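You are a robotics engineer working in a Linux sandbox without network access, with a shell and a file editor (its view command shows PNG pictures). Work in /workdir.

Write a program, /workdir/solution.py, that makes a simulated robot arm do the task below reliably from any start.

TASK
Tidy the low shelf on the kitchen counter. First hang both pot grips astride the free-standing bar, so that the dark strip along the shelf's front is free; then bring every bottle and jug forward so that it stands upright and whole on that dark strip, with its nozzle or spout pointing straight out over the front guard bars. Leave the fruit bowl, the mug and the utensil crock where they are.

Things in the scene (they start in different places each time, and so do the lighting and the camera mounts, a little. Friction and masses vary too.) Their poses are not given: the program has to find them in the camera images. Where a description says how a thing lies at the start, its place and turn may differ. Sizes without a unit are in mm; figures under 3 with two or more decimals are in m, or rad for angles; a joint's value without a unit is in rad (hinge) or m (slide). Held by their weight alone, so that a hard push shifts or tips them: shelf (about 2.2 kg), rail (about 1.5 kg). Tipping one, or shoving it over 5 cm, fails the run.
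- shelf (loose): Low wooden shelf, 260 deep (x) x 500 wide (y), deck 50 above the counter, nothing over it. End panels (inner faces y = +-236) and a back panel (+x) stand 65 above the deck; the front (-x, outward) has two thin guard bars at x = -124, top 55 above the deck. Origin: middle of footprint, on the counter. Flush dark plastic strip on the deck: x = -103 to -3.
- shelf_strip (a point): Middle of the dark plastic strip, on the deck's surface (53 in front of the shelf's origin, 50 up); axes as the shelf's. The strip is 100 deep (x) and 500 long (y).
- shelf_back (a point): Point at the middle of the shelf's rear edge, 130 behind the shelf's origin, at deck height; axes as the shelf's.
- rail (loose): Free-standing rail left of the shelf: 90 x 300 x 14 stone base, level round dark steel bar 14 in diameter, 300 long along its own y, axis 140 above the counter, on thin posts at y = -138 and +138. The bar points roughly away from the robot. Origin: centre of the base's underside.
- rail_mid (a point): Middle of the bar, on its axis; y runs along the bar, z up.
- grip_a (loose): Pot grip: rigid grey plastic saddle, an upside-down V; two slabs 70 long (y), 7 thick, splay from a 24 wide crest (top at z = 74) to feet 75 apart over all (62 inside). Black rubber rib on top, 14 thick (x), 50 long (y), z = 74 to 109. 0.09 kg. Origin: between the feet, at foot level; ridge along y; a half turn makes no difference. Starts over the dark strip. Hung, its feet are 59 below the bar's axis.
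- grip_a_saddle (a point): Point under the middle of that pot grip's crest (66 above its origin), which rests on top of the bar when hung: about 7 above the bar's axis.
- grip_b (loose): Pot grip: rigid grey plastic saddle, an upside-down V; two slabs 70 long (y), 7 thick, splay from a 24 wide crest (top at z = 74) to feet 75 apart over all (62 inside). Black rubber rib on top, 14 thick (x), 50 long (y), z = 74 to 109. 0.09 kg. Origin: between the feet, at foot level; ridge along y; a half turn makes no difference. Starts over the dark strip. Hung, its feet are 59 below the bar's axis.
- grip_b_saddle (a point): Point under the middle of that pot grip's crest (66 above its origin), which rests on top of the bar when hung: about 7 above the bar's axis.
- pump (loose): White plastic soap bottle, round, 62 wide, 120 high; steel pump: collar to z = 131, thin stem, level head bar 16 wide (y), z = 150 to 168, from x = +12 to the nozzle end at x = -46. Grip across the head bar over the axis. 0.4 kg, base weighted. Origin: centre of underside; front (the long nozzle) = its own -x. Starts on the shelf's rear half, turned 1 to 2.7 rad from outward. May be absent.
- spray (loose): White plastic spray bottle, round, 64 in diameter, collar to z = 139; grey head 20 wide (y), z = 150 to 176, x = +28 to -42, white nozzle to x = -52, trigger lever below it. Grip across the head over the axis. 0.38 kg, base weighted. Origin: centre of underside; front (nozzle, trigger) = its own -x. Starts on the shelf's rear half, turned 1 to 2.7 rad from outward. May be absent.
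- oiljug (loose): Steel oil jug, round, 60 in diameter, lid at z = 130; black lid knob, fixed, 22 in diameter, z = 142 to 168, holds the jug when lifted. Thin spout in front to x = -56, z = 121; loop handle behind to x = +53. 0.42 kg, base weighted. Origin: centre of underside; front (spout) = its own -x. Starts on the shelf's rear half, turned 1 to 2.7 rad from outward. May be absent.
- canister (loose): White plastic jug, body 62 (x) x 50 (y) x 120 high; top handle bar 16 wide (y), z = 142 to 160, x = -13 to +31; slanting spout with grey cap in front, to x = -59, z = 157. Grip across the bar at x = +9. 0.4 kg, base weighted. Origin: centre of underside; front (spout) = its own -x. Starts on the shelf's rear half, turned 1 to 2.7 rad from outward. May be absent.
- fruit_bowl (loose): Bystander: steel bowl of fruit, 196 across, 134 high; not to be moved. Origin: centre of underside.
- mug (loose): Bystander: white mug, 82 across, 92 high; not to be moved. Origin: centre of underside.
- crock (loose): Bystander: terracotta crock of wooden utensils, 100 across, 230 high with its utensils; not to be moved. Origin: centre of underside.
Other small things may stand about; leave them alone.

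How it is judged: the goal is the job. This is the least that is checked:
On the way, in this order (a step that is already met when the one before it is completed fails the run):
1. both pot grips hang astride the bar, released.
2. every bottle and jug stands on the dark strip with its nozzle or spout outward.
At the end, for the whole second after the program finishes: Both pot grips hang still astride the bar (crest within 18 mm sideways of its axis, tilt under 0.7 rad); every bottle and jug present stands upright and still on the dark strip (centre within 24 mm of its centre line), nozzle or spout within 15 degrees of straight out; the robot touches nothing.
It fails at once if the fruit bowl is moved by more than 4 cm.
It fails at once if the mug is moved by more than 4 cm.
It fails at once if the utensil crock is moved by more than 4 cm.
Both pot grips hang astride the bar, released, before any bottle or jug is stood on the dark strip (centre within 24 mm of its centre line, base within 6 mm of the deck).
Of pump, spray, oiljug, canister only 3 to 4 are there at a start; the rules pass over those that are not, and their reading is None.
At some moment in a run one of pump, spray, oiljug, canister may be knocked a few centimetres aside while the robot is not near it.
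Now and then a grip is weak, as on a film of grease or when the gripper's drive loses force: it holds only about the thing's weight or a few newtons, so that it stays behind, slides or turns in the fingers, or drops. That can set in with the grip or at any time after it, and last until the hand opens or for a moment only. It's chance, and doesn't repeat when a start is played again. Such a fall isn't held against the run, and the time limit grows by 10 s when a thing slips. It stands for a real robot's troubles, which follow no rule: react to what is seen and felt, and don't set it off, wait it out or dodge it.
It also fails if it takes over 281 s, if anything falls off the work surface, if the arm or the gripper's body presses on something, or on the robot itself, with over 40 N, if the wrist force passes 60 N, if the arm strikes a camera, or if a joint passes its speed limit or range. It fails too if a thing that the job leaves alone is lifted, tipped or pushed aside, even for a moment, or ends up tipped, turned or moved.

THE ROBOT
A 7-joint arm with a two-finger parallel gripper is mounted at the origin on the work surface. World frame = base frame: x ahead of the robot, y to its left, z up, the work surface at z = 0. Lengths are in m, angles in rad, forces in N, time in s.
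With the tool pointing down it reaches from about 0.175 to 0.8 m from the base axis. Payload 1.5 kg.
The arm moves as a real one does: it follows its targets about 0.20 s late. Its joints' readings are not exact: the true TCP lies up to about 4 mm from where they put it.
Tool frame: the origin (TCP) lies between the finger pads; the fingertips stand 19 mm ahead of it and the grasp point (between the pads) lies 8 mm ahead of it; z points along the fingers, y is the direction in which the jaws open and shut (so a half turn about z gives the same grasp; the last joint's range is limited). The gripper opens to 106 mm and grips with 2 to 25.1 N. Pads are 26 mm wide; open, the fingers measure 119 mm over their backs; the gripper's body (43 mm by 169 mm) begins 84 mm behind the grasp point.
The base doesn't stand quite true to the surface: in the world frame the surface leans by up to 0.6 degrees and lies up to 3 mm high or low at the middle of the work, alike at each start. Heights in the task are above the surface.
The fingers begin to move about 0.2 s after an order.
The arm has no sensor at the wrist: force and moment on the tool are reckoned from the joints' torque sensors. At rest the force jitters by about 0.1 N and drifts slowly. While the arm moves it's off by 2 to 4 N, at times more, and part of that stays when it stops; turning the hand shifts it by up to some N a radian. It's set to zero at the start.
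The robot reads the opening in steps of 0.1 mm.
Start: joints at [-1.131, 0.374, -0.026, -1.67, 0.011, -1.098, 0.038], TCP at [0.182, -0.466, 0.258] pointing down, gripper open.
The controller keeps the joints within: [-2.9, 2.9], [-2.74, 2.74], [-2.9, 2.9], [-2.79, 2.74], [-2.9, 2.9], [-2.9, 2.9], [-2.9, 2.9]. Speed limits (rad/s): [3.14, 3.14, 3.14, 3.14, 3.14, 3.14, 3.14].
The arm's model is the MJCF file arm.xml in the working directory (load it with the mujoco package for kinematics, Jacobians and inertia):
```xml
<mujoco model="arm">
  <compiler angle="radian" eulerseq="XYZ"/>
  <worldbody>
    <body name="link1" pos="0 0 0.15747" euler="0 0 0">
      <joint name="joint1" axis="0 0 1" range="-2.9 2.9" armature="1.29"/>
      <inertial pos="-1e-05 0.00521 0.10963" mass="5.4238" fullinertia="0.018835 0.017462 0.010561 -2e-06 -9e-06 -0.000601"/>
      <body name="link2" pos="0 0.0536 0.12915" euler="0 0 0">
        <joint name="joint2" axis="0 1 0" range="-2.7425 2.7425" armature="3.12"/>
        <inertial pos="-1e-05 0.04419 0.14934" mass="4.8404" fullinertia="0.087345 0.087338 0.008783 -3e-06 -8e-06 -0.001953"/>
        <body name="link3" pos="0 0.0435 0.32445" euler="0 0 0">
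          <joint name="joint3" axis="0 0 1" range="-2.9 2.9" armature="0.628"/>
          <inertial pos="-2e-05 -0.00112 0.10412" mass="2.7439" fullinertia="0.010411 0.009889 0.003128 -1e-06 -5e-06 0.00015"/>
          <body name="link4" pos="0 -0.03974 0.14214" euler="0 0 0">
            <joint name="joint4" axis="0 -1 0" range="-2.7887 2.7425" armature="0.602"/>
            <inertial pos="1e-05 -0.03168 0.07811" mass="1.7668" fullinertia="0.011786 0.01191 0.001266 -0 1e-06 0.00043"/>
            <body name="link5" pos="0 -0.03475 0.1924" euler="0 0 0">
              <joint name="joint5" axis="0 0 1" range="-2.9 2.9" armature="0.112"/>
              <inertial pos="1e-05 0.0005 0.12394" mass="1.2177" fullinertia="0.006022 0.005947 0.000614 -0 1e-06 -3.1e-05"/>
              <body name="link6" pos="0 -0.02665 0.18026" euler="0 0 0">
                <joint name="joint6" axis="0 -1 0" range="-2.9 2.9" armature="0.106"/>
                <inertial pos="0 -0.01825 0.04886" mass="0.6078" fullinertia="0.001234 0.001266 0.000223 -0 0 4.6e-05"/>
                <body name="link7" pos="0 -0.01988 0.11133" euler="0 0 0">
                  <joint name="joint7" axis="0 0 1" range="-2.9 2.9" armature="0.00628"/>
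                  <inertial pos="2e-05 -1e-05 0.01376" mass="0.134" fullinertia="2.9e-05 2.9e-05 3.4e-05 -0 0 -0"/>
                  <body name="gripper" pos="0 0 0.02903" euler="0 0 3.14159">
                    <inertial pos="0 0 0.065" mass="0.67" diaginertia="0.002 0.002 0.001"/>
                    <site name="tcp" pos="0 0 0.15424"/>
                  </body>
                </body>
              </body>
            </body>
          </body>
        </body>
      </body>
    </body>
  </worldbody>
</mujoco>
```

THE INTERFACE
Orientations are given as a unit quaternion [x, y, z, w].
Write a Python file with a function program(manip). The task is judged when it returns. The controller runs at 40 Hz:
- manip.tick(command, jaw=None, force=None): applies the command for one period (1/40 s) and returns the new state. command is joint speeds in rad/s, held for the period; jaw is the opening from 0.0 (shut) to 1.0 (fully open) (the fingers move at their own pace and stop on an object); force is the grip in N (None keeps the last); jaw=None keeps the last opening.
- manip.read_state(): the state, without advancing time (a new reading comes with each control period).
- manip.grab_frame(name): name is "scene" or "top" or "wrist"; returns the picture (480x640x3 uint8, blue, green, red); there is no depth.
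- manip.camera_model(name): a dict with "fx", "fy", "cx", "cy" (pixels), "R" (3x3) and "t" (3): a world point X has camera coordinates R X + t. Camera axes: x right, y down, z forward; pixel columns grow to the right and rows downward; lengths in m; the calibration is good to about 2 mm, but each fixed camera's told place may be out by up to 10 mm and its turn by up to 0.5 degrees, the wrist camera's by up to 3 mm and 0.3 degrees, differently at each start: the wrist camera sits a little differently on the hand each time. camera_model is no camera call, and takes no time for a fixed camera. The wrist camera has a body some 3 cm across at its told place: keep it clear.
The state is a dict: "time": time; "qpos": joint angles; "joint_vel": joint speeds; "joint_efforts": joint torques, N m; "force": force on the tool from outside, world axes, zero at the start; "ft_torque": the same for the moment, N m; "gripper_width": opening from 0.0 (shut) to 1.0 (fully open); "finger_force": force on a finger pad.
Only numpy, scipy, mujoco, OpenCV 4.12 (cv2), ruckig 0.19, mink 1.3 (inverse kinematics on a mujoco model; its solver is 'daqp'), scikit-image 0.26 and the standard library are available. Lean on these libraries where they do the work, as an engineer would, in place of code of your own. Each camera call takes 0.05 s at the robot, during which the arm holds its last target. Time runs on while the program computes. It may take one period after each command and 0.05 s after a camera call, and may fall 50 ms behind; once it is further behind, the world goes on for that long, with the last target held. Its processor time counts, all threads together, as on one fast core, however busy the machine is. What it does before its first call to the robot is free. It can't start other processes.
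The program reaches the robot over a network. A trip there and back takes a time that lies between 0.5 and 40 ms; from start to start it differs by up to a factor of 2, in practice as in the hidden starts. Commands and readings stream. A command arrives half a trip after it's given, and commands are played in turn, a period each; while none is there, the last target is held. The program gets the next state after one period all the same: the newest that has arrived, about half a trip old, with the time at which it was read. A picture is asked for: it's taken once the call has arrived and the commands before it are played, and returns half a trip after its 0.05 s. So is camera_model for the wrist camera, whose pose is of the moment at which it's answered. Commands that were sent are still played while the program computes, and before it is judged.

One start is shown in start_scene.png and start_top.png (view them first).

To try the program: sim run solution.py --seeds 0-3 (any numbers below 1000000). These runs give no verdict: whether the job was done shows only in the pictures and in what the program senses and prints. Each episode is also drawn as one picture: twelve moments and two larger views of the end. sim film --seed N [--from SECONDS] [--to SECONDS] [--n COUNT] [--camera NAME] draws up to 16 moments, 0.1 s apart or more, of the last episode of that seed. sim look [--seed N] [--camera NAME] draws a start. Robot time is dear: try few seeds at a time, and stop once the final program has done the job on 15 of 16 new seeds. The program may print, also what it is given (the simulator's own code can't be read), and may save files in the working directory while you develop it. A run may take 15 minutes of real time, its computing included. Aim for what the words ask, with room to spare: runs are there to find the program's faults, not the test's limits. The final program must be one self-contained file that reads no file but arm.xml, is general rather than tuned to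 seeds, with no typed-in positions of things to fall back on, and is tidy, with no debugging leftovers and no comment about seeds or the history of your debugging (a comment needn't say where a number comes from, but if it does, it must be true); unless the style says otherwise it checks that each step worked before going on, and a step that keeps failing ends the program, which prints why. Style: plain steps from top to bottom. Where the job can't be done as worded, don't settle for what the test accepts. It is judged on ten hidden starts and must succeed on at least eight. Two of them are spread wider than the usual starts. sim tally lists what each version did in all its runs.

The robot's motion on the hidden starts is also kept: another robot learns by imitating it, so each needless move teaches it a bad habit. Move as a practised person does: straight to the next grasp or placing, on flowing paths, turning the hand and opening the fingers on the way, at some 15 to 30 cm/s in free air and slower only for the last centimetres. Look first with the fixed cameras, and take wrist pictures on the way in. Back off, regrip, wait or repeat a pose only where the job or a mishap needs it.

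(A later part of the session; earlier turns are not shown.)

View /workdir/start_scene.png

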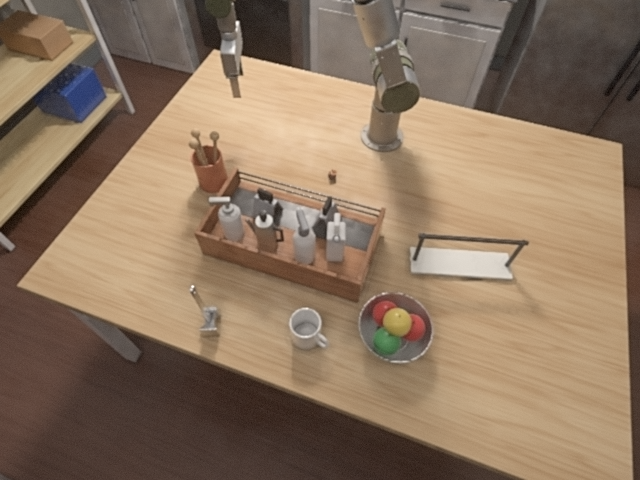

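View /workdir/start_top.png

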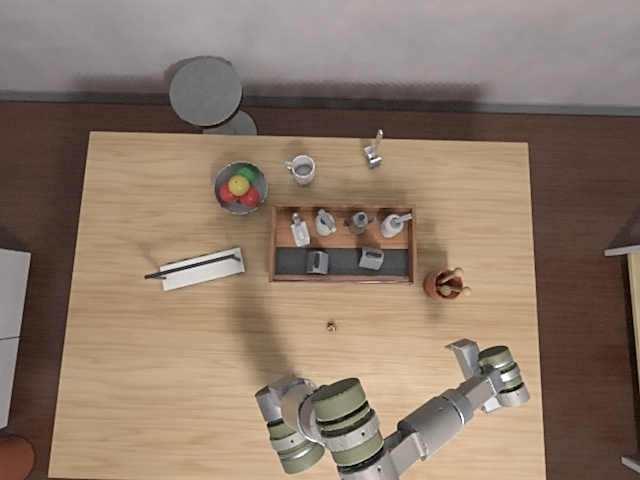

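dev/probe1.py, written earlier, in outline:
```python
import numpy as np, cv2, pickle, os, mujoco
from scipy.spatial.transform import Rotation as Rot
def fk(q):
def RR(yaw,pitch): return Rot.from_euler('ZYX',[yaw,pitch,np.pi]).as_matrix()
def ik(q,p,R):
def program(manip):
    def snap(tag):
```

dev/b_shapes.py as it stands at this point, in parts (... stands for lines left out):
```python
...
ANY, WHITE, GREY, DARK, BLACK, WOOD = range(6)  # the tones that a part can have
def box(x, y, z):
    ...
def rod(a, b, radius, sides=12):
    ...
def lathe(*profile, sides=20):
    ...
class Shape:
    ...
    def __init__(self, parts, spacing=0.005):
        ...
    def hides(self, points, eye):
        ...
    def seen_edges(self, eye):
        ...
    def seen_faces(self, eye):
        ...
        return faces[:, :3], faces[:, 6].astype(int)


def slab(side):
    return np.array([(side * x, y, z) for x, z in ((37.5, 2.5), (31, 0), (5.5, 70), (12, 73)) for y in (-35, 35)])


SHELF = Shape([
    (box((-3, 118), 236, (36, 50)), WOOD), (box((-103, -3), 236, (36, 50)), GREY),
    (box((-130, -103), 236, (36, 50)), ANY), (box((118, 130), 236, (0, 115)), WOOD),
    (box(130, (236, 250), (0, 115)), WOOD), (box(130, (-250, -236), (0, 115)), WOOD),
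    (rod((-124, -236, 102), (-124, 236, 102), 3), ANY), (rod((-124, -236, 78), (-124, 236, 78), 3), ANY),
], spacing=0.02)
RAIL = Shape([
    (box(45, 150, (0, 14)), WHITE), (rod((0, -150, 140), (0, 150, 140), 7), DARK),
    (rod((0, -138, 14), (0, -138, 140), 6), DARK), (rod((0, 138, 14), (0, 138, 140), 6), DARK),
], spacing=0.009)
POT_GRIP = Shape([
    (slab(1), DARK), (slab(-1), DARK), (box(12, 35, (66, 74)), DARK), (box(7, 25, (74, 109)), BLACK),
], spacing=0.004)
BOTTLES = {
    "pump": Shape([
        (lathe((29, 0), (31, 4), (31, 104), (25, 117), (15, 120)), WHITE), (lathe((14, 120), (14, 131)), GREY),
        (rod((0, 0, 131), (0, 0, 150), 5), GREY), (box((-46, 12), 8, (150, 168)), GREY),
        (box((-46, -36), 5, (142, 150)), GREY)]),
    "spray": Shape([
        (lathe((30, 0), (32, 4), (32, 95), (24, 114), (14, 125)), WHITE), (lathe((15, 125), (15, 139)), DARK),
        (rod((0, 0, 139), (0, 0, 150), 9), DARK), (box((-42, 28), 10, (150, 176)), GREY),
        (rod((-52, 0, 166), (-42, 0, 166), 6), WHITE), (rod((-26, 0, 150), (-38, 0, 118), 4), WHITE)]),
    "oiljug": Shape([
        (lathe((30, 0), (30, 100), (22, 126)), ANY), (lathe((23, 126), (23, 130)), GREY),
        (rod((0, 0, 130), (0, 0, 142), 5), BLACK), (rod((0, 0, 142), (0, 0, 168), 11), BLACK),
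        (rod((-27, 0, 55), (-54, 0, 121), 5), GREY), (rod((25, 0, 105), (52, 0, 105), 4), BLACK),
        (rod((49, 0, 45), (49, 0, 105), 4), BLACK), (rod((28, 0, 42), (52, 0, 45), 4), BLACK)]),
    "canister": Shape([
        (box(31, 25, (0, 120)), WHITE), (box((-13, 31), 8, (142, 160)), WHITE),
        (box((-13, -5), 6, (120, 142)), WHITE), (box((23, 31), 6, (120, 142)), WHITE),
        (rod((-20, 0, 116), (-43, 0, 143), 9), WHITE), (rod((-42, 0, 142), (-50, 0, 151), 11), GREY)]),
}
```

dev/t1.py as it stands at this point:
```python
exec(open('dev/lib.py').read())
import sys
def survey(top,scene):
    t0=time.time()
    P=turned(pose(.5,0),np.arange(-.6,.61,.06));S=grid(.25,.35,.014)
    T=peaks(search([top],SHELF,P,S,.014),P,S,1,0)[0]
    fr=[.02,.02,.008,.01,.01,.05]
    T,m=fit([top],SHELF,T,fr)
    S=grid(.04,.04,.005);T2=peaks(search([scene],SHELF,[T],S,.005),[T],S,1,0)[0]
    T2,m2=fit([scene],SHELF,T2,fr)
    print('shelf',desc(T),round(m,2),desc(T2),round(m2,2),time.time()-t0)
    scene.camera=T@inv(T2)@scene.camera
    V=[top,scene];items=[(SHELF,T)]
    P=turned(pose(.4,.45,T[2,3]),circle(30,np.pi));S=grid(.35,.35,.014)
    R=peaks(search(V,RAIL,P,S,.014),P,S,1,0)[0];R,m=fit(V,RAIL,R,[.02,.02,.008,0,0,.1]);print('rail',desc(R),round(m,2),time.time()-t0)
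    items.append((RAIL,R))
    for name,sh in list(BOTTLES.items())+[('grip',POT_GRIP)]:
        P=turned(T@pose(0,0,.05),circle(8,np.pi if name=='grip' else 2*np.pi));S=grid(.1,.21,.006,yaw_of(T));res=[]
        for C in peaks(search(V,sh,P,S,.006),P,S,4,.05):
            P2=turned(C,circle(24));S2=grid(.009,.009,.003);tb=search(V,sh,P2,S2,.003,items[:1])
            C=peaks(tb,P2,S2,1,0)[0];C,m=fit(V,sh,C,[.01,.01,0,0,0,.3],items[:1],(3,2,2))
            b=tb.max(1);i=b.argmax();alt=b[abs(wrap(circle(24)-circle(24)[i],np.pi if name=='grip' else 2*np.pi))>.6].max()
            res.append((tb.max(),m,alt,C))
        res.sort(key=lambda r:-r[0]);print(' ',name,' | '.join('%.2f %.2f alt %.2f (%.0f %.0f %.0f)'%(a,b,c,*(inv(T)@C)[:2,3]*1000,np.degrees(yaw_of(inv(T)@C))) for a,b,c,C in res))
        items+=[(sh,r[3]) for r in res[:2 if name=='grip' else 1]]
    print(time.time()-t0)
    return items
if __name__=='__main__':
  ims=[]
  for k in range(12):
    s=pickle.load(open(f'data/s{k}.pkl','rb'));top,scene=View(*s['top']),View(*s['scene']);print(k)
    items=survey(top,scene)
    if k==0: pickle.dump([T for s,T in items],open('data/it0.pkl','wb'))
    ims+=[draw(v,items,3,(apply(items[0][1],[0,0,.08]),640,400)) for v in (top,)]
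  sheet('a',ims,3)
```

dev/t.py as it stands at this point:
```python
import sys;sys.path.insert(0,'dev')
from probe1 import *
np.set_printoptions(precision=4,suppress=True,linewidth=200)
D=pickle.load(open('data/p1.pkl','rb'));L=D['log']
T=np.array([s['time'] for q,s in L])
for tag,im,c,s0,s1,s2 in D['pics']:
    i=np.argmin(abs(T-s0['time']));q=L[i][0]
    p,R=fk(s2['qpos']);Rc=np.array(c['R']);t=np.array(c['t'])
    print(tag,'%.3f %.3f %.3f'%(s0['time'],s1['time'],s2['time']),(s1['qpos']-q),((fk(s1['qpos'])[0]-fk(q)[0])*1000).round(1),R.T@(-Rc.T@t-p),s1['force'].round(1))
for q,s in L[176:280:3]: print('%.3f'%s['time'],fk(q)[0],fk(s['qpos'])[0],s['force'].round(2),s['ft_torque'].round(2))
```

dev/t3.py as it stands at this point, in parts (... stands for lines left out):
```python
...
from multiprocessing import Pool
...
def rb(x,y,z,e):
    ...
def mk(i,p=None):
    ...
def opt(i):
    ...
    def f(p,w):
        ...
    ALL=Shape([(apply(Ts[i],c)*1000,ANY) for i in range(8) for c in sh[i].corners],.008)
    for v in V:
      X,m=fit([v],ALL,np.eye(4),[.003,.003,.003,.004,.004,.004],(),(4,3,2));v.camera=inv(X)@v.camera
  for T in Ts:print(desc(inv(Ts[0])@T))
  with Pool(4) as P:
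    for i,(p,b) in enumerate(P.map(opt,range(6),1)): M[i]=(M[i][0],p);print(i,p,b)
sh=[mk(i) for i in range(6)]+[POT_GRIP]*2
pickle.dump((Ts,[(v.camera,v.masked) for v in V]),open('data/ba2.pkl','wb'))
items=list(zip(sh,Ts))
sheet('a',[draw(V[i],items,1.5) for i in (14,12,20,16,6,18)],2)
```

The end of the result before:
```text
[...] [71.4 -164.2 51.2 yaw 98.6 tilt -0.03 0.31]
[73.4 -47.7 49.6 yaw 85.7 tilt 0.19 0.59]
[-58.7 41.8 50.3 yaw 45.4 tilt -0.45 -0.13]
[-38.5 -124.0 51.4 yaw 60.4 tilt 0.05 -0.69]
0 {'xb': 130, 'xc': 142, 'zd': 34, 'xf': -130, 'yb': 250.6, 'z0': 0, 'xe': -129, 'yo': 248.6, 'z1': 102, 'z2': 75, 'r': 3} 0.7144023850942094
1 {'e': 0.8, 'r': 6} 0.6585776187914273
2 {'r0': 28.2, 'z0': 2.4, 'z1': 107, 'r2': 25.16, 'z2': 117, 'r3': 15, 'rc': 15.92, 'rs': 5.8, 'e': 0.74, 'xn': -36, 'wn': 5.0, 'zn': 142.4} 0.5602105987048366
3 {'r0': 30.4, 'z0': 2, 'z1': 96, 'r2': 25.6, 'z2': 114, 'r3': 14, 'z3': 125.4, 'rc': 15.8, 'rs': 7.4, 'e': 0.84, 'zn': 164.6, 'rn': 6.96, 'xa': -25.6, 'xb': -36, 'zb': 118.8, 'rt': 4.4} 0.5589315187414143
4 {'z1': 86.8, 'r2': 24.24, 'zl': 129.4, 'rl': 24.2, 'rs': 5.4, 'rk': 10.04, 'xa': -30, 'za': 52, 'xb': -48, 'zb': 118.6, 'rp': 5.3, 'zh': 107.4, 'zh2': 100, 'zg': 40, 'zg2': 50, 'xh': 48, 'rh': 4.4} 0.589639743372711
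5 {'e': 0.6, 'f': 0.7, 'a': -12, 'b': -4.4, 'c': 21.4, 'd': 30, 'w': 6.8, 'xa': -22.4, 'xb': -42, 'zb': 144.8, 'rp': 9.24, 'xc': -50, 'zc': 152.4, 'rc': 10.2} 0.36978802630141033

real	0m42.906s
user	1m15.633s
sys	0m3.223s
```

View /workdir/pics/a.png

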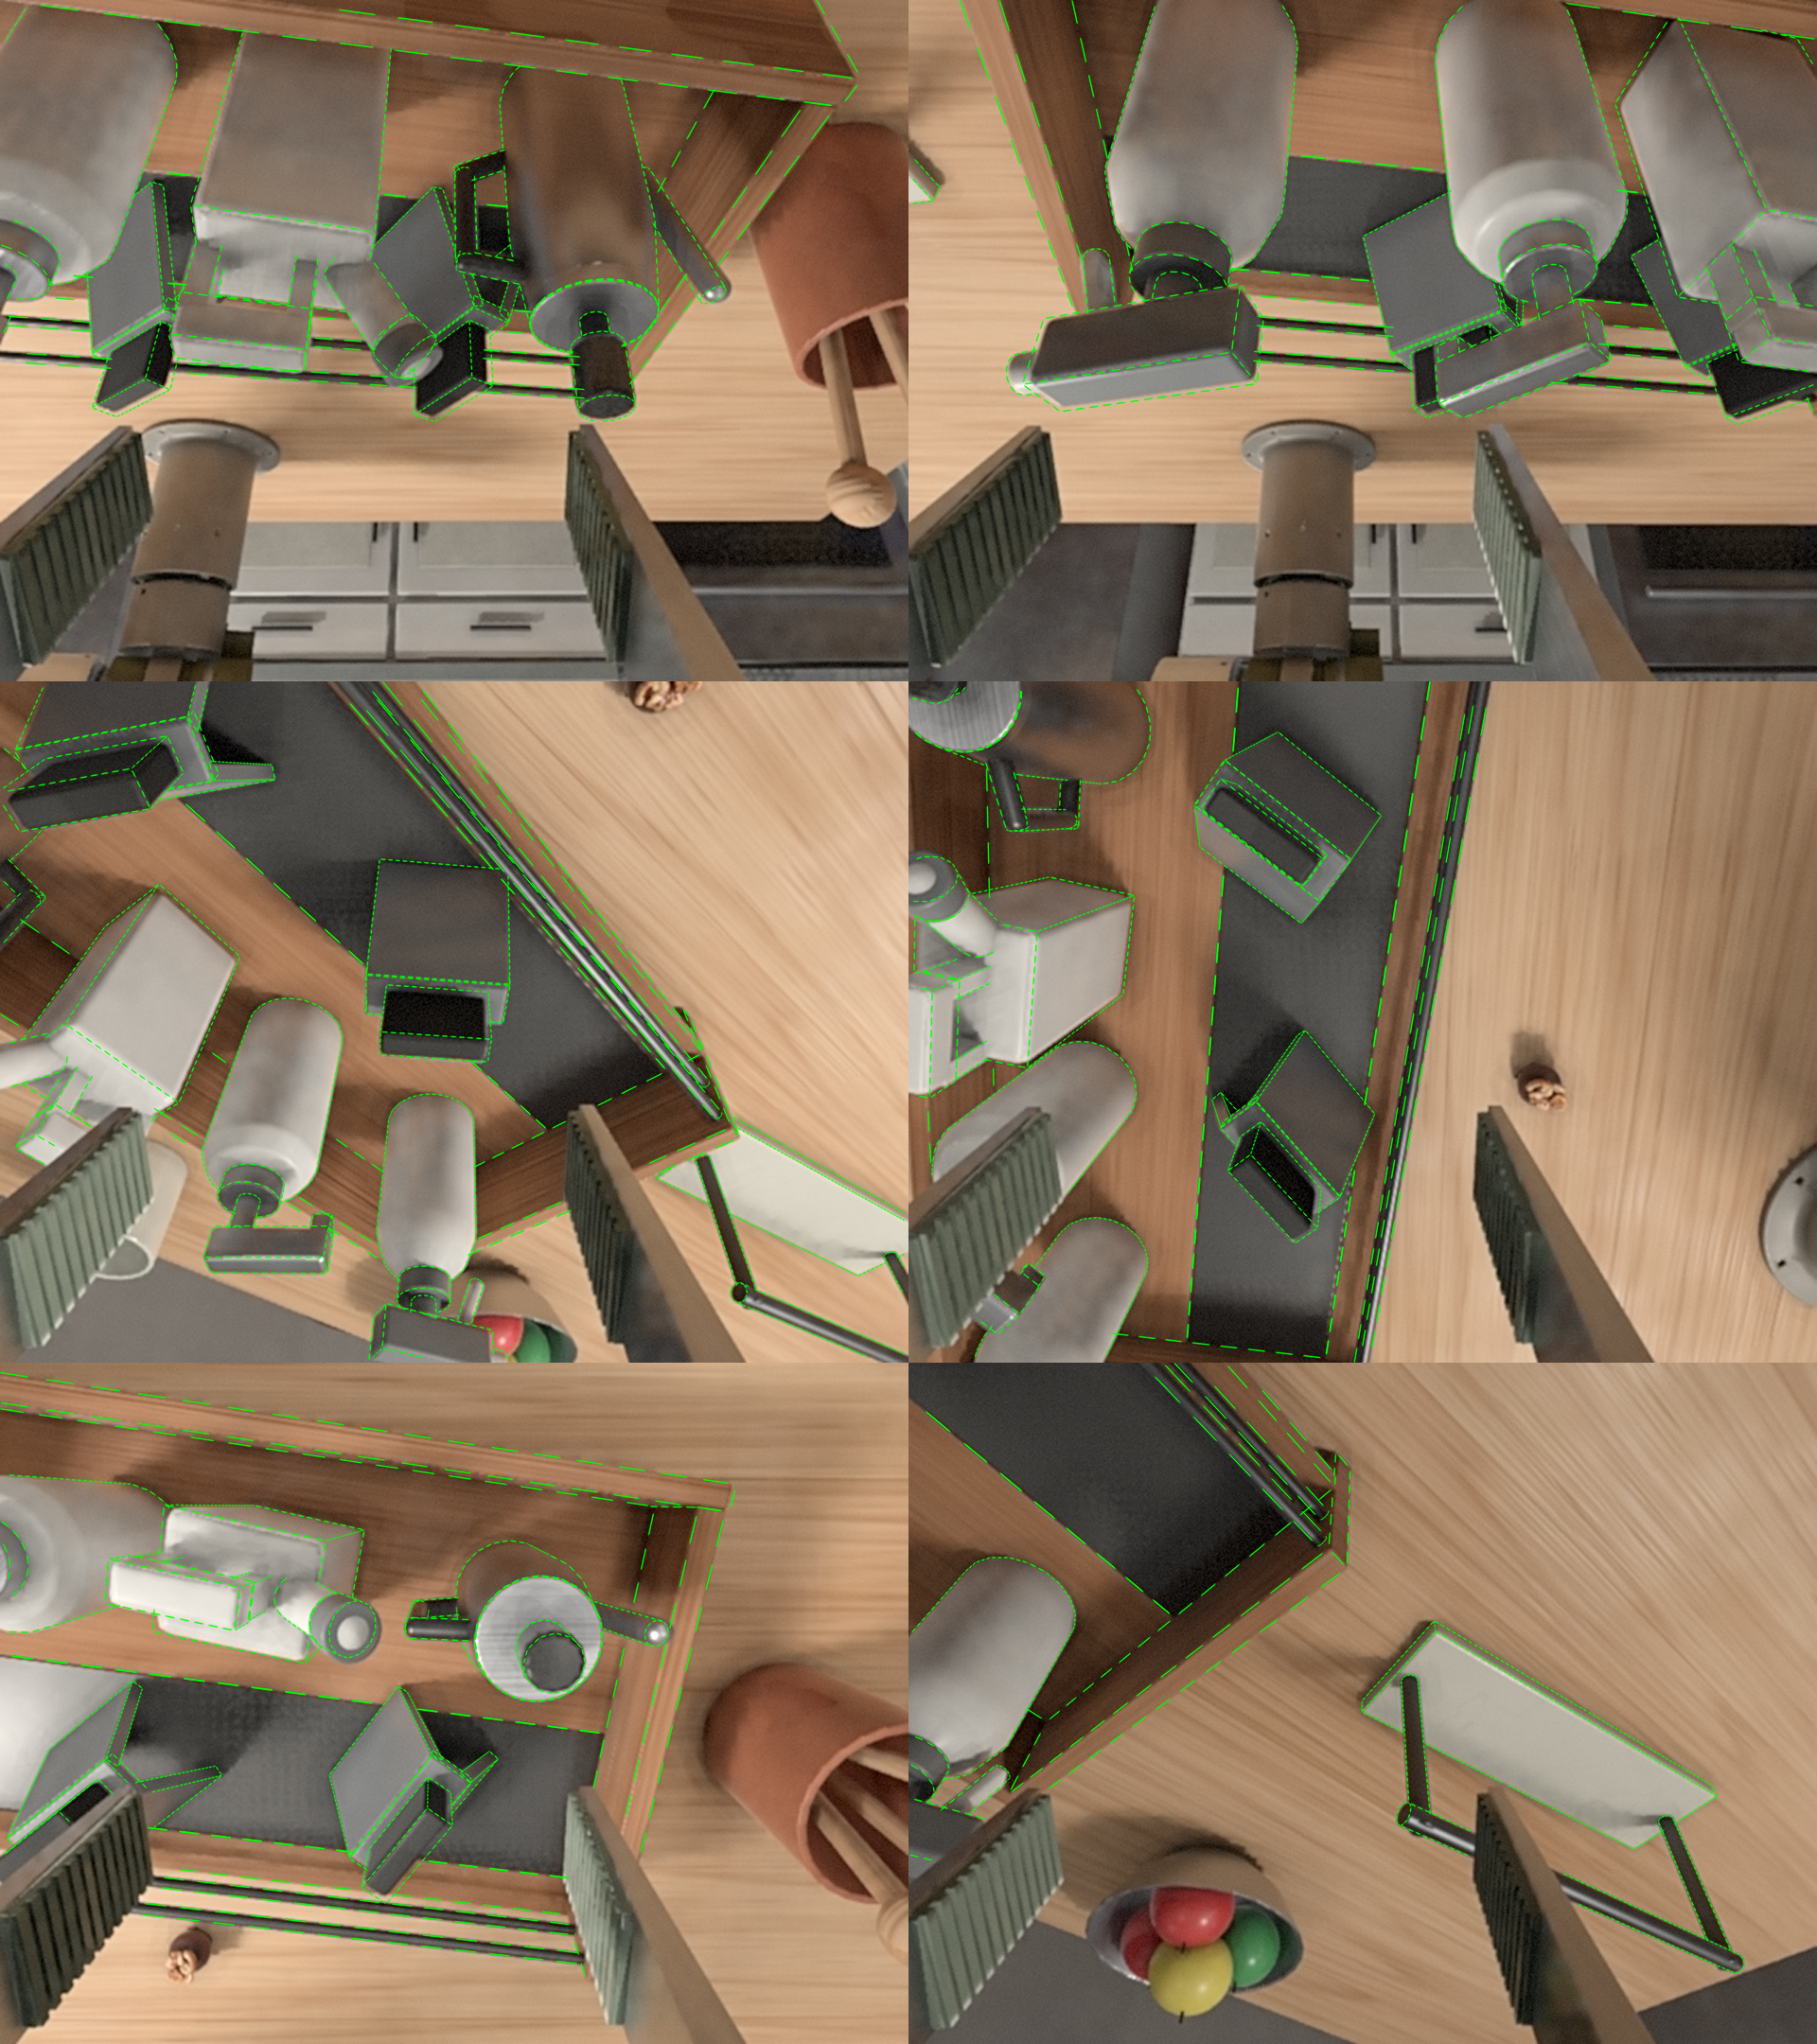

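```bash
cd /workdir; python - <<'E'
s=open('dev/b_shapes.py').read()
s=s[:s.index('SHELF = Shape')]+'''# Boxes with rounded edges are drawn a little small, since that is how their outline looks.
SHELF = Shape([
    (box((-3, 130), 236, (34, 50)), WOOD), (box((-103, -3), 236, (34, 50)), GREY),
    (box((-130, -103), 236, (34, 50)), ANY), (box((130, 142), 250, (0, 115)), WOOD),
    (box(130, (236, 249), (0, 115)), WOOD), (box(130, (-249, -236), (0, 115)), WOOD),
    (rod((-124, -236, 102), (-124, 236, 102), 3), ANY), (rod((-124, -236, 75), (-124, 236, 75), 3), ANY),
], spacing=0.02)
RAIL = Shape([
    (box(44.3, 149.3, (0.7, 13.3)), WHITE), (rod((0, -150, 140), (0, 150, 140), 7), DARK),
    (rod((0, -138, 14), (0, -138, 140), 6), DARK), (rod((0, 138, 14), (0, 138, 140), 6), DARK),
], spacing=0.009)
POT_GRIP = Shape([
    (slab(1), DARK), (slab(-1), DARK), (box(12, 35, (66, 74)), DARK), (box(6.5, 24.5, (74, 108.5)), BLACK),
], spacing=0.004)
BOTTLES = {
    "pump": Shape([
        (lathe((28.5, 0), (31, 2.5), (31, 107), (25, 117), (15, 120)), WHITE),
        (lathe((16, 120), (16, 131)), GREY), (rod((0, 0, 131), (0, 0, 151), 5.8), GREY),
        (box((-45.3, 11.3), 7.3, (150.7, 167.3)), GREY), (box((-45.3, -36), 5, (142, 151)), GREY)]),
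    "spray": Shape([
        (lathe((30, 0), (32, 2.5), (32, 96), (25.6, 114), (14, 125)), WHITE),
        (lathe((16, 125), (16, 139)), DARK), (rod((0, 0, 139), (0, 0, 151), 7.5), DARK),
        (box((-41, 27), 9.1, (151, 175)), GREY), (rod((-52, 0, 165), (-41, 0, 165), 7), WHITE),
        (rod((-25.6, 0, 151), (-36, 0, 119), 4.4), WHITE)]),
    "oiljug": Shape([
        (lathe((30, 0), (30, 88), (24.2, 129)), ANY), (lathe((24.2, 128), (24.2, 130.5)), GREY),
        (rod((0, 0, 130), (0, 0, 143), 5.4), BLACK), (rod((0, 0, 143), (0, 0, 168), 10.4), BLACK),
        (rod((-30, 0, 53), (-48.5, 0, 121), 5.2), GREY), (rod((25, 0, 108), (51, 0, 101), 4.4), BLACK),
        (rod((48, 0, 51), (48, 0, 101), 4.4), BLACK), (rod((28, 0, 41), (51, 0, 51), 4.4), BLACK)]),
    "canister": Shape([
        (box(30, 24, (1, 119.3)), WHITE), (box((-12.3, 30.3), 7.3, (142.7, 159.3)), WHITE),
        (box((-12, -4.4), 6.8, (119, 143)), WHITE), (box((21.4, 30), 6.8, (119, 143)), WHITE),
        (rod((-22.4, 0, 116), (-42, 0, 144), 9.2), WHITE), (rod((-42.5, 0, 143.5), (-49.5, 0, 153), 10.4), GREY)]),
}


'''
open('dev/b_shapes.py','w').write(s)
E
python dev/t1.py | cut -c1-150
cat > dev/t4.py <<'E'
exec(open('dev/lib.py').read())
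import sys;sys.path.insert(0,'dev')
from probe1 import fk
def FK(q):
    T=np.eye(4);T[:3,3],T[:3,:3]=fk(q);return T
D=pickle.load(open('data/p1.pkl','rb'));Ts,_=pickle.load(open('data/ba2.pkl','rb'))
HE=inv(FK(D['state']['qpos']))@camera_pose(D['wrist'][1])
for tag,im,c,s0,s1,s2 in D['pics'][1:8]:
    v=View(im,c,FK(s1['qpos'])@HE);S=grid(.02,.02,.003);T=peaks(search([v],SHELF,Ts[:1],S,.003),Ts[:1],S,1,0)[0]
    T,m=fit([v],SHELF,T,[.01,.01,.01,0,0,.01]);print(tag,desc(T),s0['time'],s1['time'],FK(s0['qpos'])[1,3],FK(s1['qpos'])[1,3])
PAD=Shape([(box(13,(s*53,s*56),(-19,19)),ANY) for s in (1,-1)],.002)
ims=[]
for k in (0,1,5):
    s=pickle.load(open(f'data/s{k}.pkl','rb'));v=View(*s['wrist'],HE);ims.append(draw(v,[(PAD,np.eye(4))],3)[840:,:1620])
sheet('a',ims,1)
E
python dev/t4.py
```

View /workdir/pics/a.png

```text
0
shelf [478.8 -158.3 -0.4 yaw -8.1 tilt -0.14 0.17] 0.65 [464.4 -155.6 10.3 yaw -8.1 tilt 0.18 -0.05] 0.62 0.32280921936035156
rail [448.0 374.0 0.4 yaw 8.5 tilt 0.00 0.00] 0.74 0.8800373077392578
  pump 1.77 0.58 alt 1.46 (72 49 -40) | 1.51 0.42 alt 1.35 (60 173 -63) | 1.08 0.27 alt 1.04 (73 -54 -101) | 0.55 0.16 alt 0.54 (-19 -99 105)
  spray 1.61 0.53 alt 1.26 (60 174 -65) | 1.36 0.41 alt 1.20 (73 49 -48) | 0.90 0.25 alt 0.83 (67 -45 90) | 0.58 0.21 alt 0.55 (-26 -107 -91)
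  oiljug 1.12 0.52 alt 1.10 (72 -163 98) | 0.78 0.29 alt 0.77 (76 51 46) | 0.72 0.21 alt 0.66 (65 173 50) | 0.57 0.16 alt 0.50 (81 -38 -27)
  canister 1.37 0.44 alt 0.92 (74 -46 85) | 0.90 0.23 alt 0.68 (57 173 -73) | 0.87 0.22 alt 0.82 (75 53 -59) | 0.47 0.13 alt 0.26 (-24 -100 -57)
  grip 1.28 0.41 alt 0.67 (-61 42 45) | 1.21 0.36 alt 0.63 (-45 -130 -125) | 0.62 0.14 alt 0.50 (-49 -21 26) | 0.57 0.12 alt 0.30 (-71 -82 152)
3.148817300796509
1
shelf [577.3 -14.9 -5.9 yaw 7.2 tilt 0.01 0.11] 0.63 [587.5 -28.7 -7.5 yaw 7.3 tilt -0.03 0.05] 0.62 0.2968602180480957
rail [360.6 321.2 -6.4 yaw 176.8 tilt 0.00 0.00] 0.64 0.970909833908081
  pump 1.49 0.55 alt 1.25 (67 -44 6) | 1.49 0.46 alt 1.29 (65 48 -4) | 1.09 0.31 alt 1.07 (30 -167 -63) | 0.68 0.30 alt 0.51 (-52 -20 96)
  spray 1.57 0.53 alt 1.30 (64 49 -1) | 1.20 0.45 alt 0.98 (66 -44 8) | 0.87 0.25 alt 0.81 (28 -166 140) | 0.63 0.17 alt 0.62 (-54 -22 -110)
  oiljug 1.51 0.55 alt 1.31 (49 178 -25) | 0.85 0.27 alt 0.81 (68 -43 -4) | 0.67 0.19 alt 0.64 (-33 -19 -86) | 0.64 0.21 alt 0.59 (34 48 131)
  canister 1.33 0.42 alt 0.95 (28 -170 119) | 1.03 0.26 alt 1.02 (64 52 -178) | 0.76 0.21 alt 0.76 (65 -41 3) | 0.45 0.21 alt 0.41 (-67 -22 91)
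  grip 1.50 0.42 alt 0.63 (-49 112 -118) | 1.37 0.48 alt 0.78 (-59 -26 -176) | 0.85 0.18 alt 0.59 (-49 -127 25) | 0.64 0.14 alt 0.51 (-37 175 -11)
3.64346981048584
2
shelf [570.5 -79.2 3.8 yaw -6.6 tilt -0.35 0.01] 0.72 [556.4 -71.0 -7.5 yaw -6.6 tilt -0.01 -0.23] 0.66 0.3081085681915283
rail [409.4 247.2 1.8 yaw 163.5 tilt 0.00 -0.00] 0.75 0.963855504989624
  pump 1.63 0.53 alt 1.21 (61 -47 -131) | 1.60 0.45 alt 1.39 (51 45 -17) | 1.19 0.26 alt 1.04 (38 -142 -71) | 0.40 0.16 alt 0.33 (28 -71 -60)
  spray 1.68 0.51 alt 1.33 (49 46 -14) | 1.28 0.43 alt 1.14 (63 -47 -127) | 0.94 0.22 alt 0.84 (37 -142 -70) | 0.39 0.25 alt 0.31 (-21 12 -89)
  oiljug 1.53 0.57 alt 1.27 (51 184 -18) | 0.91 0.26 alt 0.84 (57 -48 -165) | 0.81 0.25 alt 0.71 (43 37 -106) | 0.56 0.16 alt 0.47 (15 -73 -133)
  canister 1.29 0.42 alt 1.00 (32 -138 101) | 0.92 0.20 alt 0.81 (55 44 -22) | 0.82 0.24 alt 0.79 (59 -44 -134) | 0.37 0.20 alt 0.35 (20 -93 -130)
  grip 1.45 0.44 alt 0.63 (-40 -40 -25) | 1.44 0.42 alt 0.62 (-34 110 -26) | 0.91 0.20 alt 0.69 (-43 -100 6) | 0.79 0.19 alt 0.68 (-39 67 179)
3.4304263591766357
3
shelf [556.3 -42.6 -0.3 yaw 1.5 tilt 0.03 0.10] 0.71 [555.2 -37.7 -5.6 yaw 1.4 tilt 0.32 0.26] 0.6 0.29930877685546875
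rail [365.2 301.7 -2.0 yaw 167.5 tilt -0.00 -0.00] 0.74 0.928377628326416
  pump 1.74 0.55 alt 1.49 (74 -172 111) | 1.63 0.49 alt 1.46 (69 40 -18) | 1.28 0.35 alt 1.27 (42 155 -165) | 0.56 0.20 alt 0.55 (-4 157 -163)
  spray 1.72 0.55 alt 1.35 (69 40 -17) | 1.38 0.44 alt 1.30 (74 -172 116) | 1.15 0.35 alt 1.12 (42 154 16) | 0.51 0.20 alt 0.45 (53 99 -93)
  oiljug 1.37 0.47 alt 1.34 (3 -45 58) | 0.90 0.27 alt 0.85 (78 -172 -29) | 0.74 0.19 alt 0.72 (-6 89 36) | 0.72 0.22 alt 0.71 (60 41 175)
  canister 1.38 0.44 alt 1.23 (43 156 14) | 0.97 0.18 alt 0.92 (71 42 -6) | 0.95 0.26 alt 0.85 (74 -169 -62) | 0.70 0.23 alt 0.60 (80 164 -173)
  grip 1.51 0.42 alt 0.87 (-53 90 -43) | 1.50 0.44 alt 0.60 (-34 -161 156) | 0.75 0.21 alt 0.66 (-24 -105 2) | 0.74 0.19 alt 0.54 (-49 1 27)
3.346489429473877
4
shelf [512.0 -161.4 -13.1 yaw -7.1 tilt -0.28 0.00] 0.64 [509.2 -163.2 4.0 yaw -6.6 tilt 0.48 0.28] 0.67 0.21936464309692383
rail [582.2 291.4 -13.0 yaw 167.7 tilt -0.00 0.00] 0.74 0.7124419212341309
  pump 1.52 0.50 alt 1.30 (61 181 -172) | 1.30 0.33 alt 1.16 (64 -60 -113) | 0.86 0.25 alt 0.67 (-27 100 -69) | 0.61 0.16 alt 0.54 (-36 -106 -51)
  spray 1.36 0.40 alt 1.11 (64 -59 -116) | 1.27 0.39 alt 1.20 (64 183 -175) | 0.70 0.18 alt 0.60 (-26 103 -64) | 0.57 0.24 alt 0.57 (-11 4 90)
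  oiljug 1.25 0.59 alt 1.17 (75 61 117) | 0.68 0.25 alt 0.66 (58 175 -165) | 0.48 0.13 alt 0.41 (13 127 -131) | 0.45 0.18 alt 0.43 (59 -66 -124)
  canister 0.90 0.25 alt 0.86 (70 179 14) | 0.86 0.21 alt 0.73 (61 -58 -129) | 0.60 0.24 alt 0.60 (-41 105 -74) | 0.39 0.15 alt 0.37 (-42 -1 -89)
  grip 1.19 0.34 alt 0.58 (-37 -106 -130) | 1.13 0.44 alt 0.71 (-24 112 -164) | 0.54 0.13 alt 0.33 (-63 -203 103) | 0.51 0.23 alt 0.37 (-65 199 179)
2.8429181575775146
5
shelf [464.9 -258.1 -8.3 yaw 0.5 tilt -0.23 0.31] 0.69 [464.1 -268.0 -8.2 yaw 1.2 tilt -0.91 0.40] 0.5 0.2972433567047119
rail [412.8 420.5 -5.3 yaw 6.6 tilt -0.00 0.00] 0.67 0.9001519680023193
  pump 1.68 0.50 alt 1.37 (-19 57 -29) | 1.32 0.39 alt 1.22 (60 -163 -51) | 0.49 0.26 alt 0.46 (71 -52 56) | 0.46 0.20 alt 0.45 (-27 -111 -55)
  spray 1.46 0.43 alt 1.19 (60 -165 -45) | 1.28 0.40 alt 1.13 (-19 57 -29) | 0.54 0.17 alt 0.42 (-28 -110 -58) | 0.52 0.27 alt 0.45 (-1 155 -90)
  oiljug 1.38 0.55 alt 1.20 (71 -51 136) | 1.03 0.34 alt 0.92 (-23 53 -106) | 0.71 0.17 alt 0.66 (-14 -97 -92) | 0.64 0.15 alt 0.55 (-5 149 -108)
  canister 0.96 0.24 alt 0.69 (60 -164 -44) | 0.81 0.17 alt 0.80 (-15 51 -154) | 0.34 0.16 alt 0.34 (16 -117 129) | 0.24 0.20 alt 0.14 (-95 25 -93)
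  grip 1.47 0.43 alt 0.84 (-43 -115 -142) | 1.32 0.45 alt 0.65 (0 160 -8) | 0.93 0.23 alt 0.64 (-20 -14 -0) | 0.82 0.26 alt 0.54 (-4 -155 -2)
2.7757441997528076
6
shelf [490.0 -64.6 -1.3 yaw -1.7 tilt 0.02 0.11] 0.7 [499.4 -60.8 1.0 yaw -1.8 tilt -0.14 0.24] 0.62 0.2013537883758545
rail [504.0 402.5 -2.8 yaw 174.2 tilt 0.00 0.00] 0.74 0.7064542770385742
  pump 1.53 0.49 alt 1.12 (41 22 87) | 0.93 0.21 alt 0.91 (32 -144 -13) | 0.79 0.27 alt 0.56 (-59 124 94) | 0.65 0.23 alt 0.56 (65 143 -23)
  spray 1.01 0.37 alt 0.86 (44 23 79) | 0.77 0.17 alt 0.70 (25 -138 -30) | 0.65 0.23 alt 0.61 (-58 120 89) | 0.48 0.18 alt 0.39 (79 141 13)
  oiljug 1.18 0.52 alt 1.17 (69 142 -17) | 0.67 0.15 alt 0.57 (-21 4 -152) | 0.65 0.21 alt 0.55 (-32 125 -69) | 0.62 0.27 alt 0.60 (42 24 -104)
  canister 1.15 0.39 alt 0.78 (31 -136 -20) | 0.67 0.15 alt 0.65 (39 27 -118) | 0.62 0.20 alt 0.47 (-59 120 -89) | 0.40 0.20 alt 0.20 (28 142 -177)
  grip 1.18 0.48 alt 0.59 (-58 119 5) | 1.04 0.34 alt 0.58 (-60 -14 -101) | 0.69 0.18 alt 0.54 (-52 49 -176) | 0.51 0.23 alt 0.37 (-60 -93 179)
2.536571502685547
7
shelf [511.0 -155.3 3.0 yaw 5.5 tilt -0.05 0.20] 0.55 [500.7 -131.6 3.6 yaw 4.9 tilt 0.46 0.14] 0.56 0.22285842895507812
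rail [337.4 376.2 3.2 yaw 4.3 tilt -0.00 0.00] 0.7 0.9282782077789307
  pump 1.31 0.26 alt 1.13 (65 -52 131) | 1.30 0.36 alt 1.19 (65 -174 119) | 1.13 0.26 alt 0.93 (52 179 -14) | 0.46 0.16 alt 0.39 (32 -124 94)
  spray 1.14 0.29 alt 1.13 (68 -56 -50) | 1.13 0.32 alt 1.07 (66 -171 -65) | 0.82 0.18 alt 0.75 (44 171 4) | 0.43 0.13 alt 0.40 (41 -141 -91)
  oiljug 0.75 0.21 alt 0.67 (66 -166 -8) | 0.59 0.17 alt 0.50 (53 175 -41) | 0.59 0.16 alt 0.58 (20 170 -137) | 0.59 0.18 alt 0.53 (51 -50 154)
  canister 1.02 0.27 alt 0.86 (65 -173 -61) | 0.94 0.24 alt 0.90 (69 -57 -62) | 0.84 0.20 alt 0.83 (46 180 -9) | 0.48 0.15 alt 0.47 (41 -82 -142)
  grip 1.28 0.43 alt 0.57 (-52 68 -77) | 1.14 0.33 alt 0.75 (-44 -101 -36) | 0.73 0.15 alt 0.55 (-36 -47 -127) | 0.72 0.19 alt 0.45 (-56 18 -179)
3.7485437393188477
8
shelf [569.5 -116.6 -0.1 yaw 4.3 tilt -0.24 -0.06] 0.69 [578.2 -114.9 -2.5 yaw 4.1 tilt -0.23 0.17] 0.65 0.2928934097290039
rail [520.1 291.4 -2.3 yaw 175.3 tilt -0.00 -0.00] 0.74 0.9922306537628174
  pump 1.72 0.53 alt 1.25 (55 164 117) | 1.36 0.36 alt 1.25 (68 -168 -95) | 1.03 0.28 alt 1.00 (51 75 -167) | 0.58 0.24 alt 0.43 (-64 -79 -95)
  spray 1.33 0.44 alt 1.07 (67 -169 -110) | 1.16 0.38 alt 0.99 (59 164 117) | 0.96 0.27 alt 0.84 (51 73 -167) | 0.58 0.20 alt 0.40 (-60 -84 -89)
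  oiljug 1.38 0.60 alt 1.22 (58 -81 -154) | 0.73 0.27 alt 0.68 (60 169 44) | 0.64 0.18 alt 0.54 (-32 -62 73) | 0.56 0.17 alt 0.48 (79 -165 -58)
  canister 1.36 0.45 alt 1.16 (52 73 -170) | 0.95 0.19 alt 0.83 (61 -171 -59) | 0.78 0.20 alt 0.76 (57 164 110) | 0.53 0.15 alt 0.41 (68 -106 38)
  grip 1.47 0.48 alt 0.67 (-59 -78 174) | 1.23 0.38 alt 0.50 (-49 98 -43) | 0.81 0.20 alt 0.55 (-56 -27 85) | 0.63 0.29 alt 0.60 (-60 199 -180)
3.320934772491455
9
shelf [512.6 -88.3 -2.9 yaw 4.2 tilt -0.45 -0.00] 0.69 [499.7 -84.8 -0.2 yaw 4.3 tilt -0.42 -0.34] 0.64 0.29900479316711426
rail [502.5 363.6 -1.7 yaw 15.6 tilt -0.00 -0.00] 0.75 0.9862794876098633
  pump 1.62 0.51 alt 1.27 (59 179 58) | 1.47 0.41 alt 1.29 (57 -54 -56) | 1.04 0.20 alt 1.03 (65 64 -35) | 0.60 0.20 alt 0.42 (-48 136 56)
  spray 1.58 0.51 alt 1.29 (57 -53 -57) | 1.14 0.36 alt 1.02 (61 178 34) | 0.93 0.22 alt 0.77 (54 69 -37) | 0.64 0.22 alt 0.57 (-25 -88 -102)
  oiljug 1.25 0.47 alt 1.15 (66 -167 -64) | 0.76 0.25 alt 0.68 (63 184 42) | 0.62 0.18 alt 0.59 (51 -60 -75) | 0.54 0.15 alt 0.49 (60 59 -51)
  canister 1.52 0.46 alt 1.07 (46 62 -34) | 0.94 0.27 alt 0.81 (59 -54 -60) | 0.80 0.24 alt 0.74 (66 180 93) | 0.49 0.26 alt 0.49 (-32 -88 105)
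  grip 1.24 0.42 alt 0.53 (-45 -90 9) | 1.05 0.38 alt 0.59 (-51 131 -40) | 0.90 0.26 alt 0.62 (-49 -162 -178) | 0.55 0.18 alt 0.42 (-16 195 -34)
3.6193437576293945
10
shelf [542.6 -179.4 -1.5 yaw -7.3 tilt -0.18 0.10] 0.66 [547.8 -184.9 2.1 yaw -7.5 tilt 0.00 0.22] 0.64 0.2592897415161133
rail [328.5 250.5 -4.4 yaw 166.4 tilt 0.00 -0.00] 0.74 0.8603694438934326
  pump 1.70 0.55 alt 1.23 (58 -44 47) | 1.37 0.37 alt 1.20 (54 62 117) | 1.02 0.25 alt 0.97 (63 170 -3) | 0.44 0.20 alt 0.19 (27 149 178)
  spray 1.42 0.41 alt 1.19 (54 63 119) | 1.28 0.44 alt 1.00 (58 -45 43) | 0.87 0.28 alt 0.86 (57 173 174) | 0.35 0.10 alt 0.24 (30 140 -163)
  oiljug 1.48 0.57 alt 1.34 (68 -165 109) | 0.77 0.28 alt 0.69 (59 -45 4) | 0.74 0.18 alt 0.65 (63 66 6) | 0.59 0.19 alt 0.59 (27 167 -174)
  canister 1.22 0.40 alt 1.03 (56 170 176) | 0.73 0.19 alt 0.64 (57 64 120) | 0.71 0.24 alt 0.67 (56 -47 -131) | 0.28 0.09 alt 0.22 (9 31 -92)
  grip 1.33 0.42 alt 0.70 (-37 111 -111) | 1.17 0.37 alt 0.73 (-43 -108 -102) | 0.83 0.14 alt 0.53 (-62 -197 111) | 0.62 0.19 alt 0.36 (-41 195 -178)
3.2486863136291504
11
shelf [562.3 -93.0 -5.2 yaw -5.8 tilt -0.32 0.14] 0.62 [566.3 -83.7 -0.3 yaw -5.9 tilt -0.27 -0.06] 0.57 0.27176833152770996
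rail [364.0 374.0 -7.2 yaw 12.8 tilt 0.00 0.00] 0.73 0.869800329208374
  pump 1.70 0.55 alt 1.32 (57 167 15) | 1.37 0.41 alt 1.22 (64 -39 67) | 1.21 0.26 alt 1.13 (-14 19 -164) | 0.82 0.30 alt 0.56 (22 156 -160)
  spray 1.43 0.49 alt 1.14 (63 -40 71) | 1.34 0.47 alt 1.13 (57 168 17) | 1.01 0.30 alt 0.91 (-19 16 -165) | 0.53 0.11 alt 0.50 (22 -14 105)
  oiljug 1.13 0.53 alt 1.11 (69 -163 148) | 0.71 0.27 alt 0.66 (60 174 43) | 0.63 0.20 alt 0.59 (-37 11 -127) | 0.58 0.17 alt 0.45 (69 -35 -0)
  canister 1.49 0.46 alt 1.21 (-19 17 -171) | 0.92 0.24 alt 0.90 (55 167 18) | 0.71 0.15 alt 0.66 (64 -40 72) | 0.54 0.18 alt 0.52 (14 157 -166)
  grip 1.16 0.41 alt 0.60 (-41 -168 177) | 0.98 0.38 alt 0.40 (-49 130 -102) | 0.63 0.15 alt 0.54 (-44 79 -151) | 0.57 0.21 alt 0.42 (-24 -101 -1)
3.3097596168518066
rest [468.0 -155.7 1.1 yaw -7.8 tilt 0.41 0.01] 4.6417 4.7 -0.20070565071003718 -0.20066922977822133
mov [467.4 -142.4 0.1 yaw -7.8 tilt 0.41 0.01] 5.6083 5.675 -0.1231343370532527 -0.10727396035835196
rest [466.1 -157.6 -0.5 yaw -7.9 tilt 0.41 0.01] 7.1833 7.2417 0.04865212565602164 0.0486965407598094
rest [466.5 -158.1 0.0 yaw -8.0 tilt 0.41 0.01] 9.15 9.2083 0.0788160917057584 0.07887551295456477
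rest [467.1 -158.2 0.8 yaw -7.9 tilt 0.41 0.01] 11.1167 11.1833 -0.05083936488042443 -0.05088275512814394
mov [467.6 -165.6 0.9 yaw -7.9 tilt 0.41 0.01] 11.8417 11.9083 -0.07882587115396199 -0.08782188429500945
rest [468.6 -156.1 1.6 yaw -7.8 tilt 0.41 0.01] 13.1583 13.2167 -0.1608292909900768 -0.1609127386880652
```

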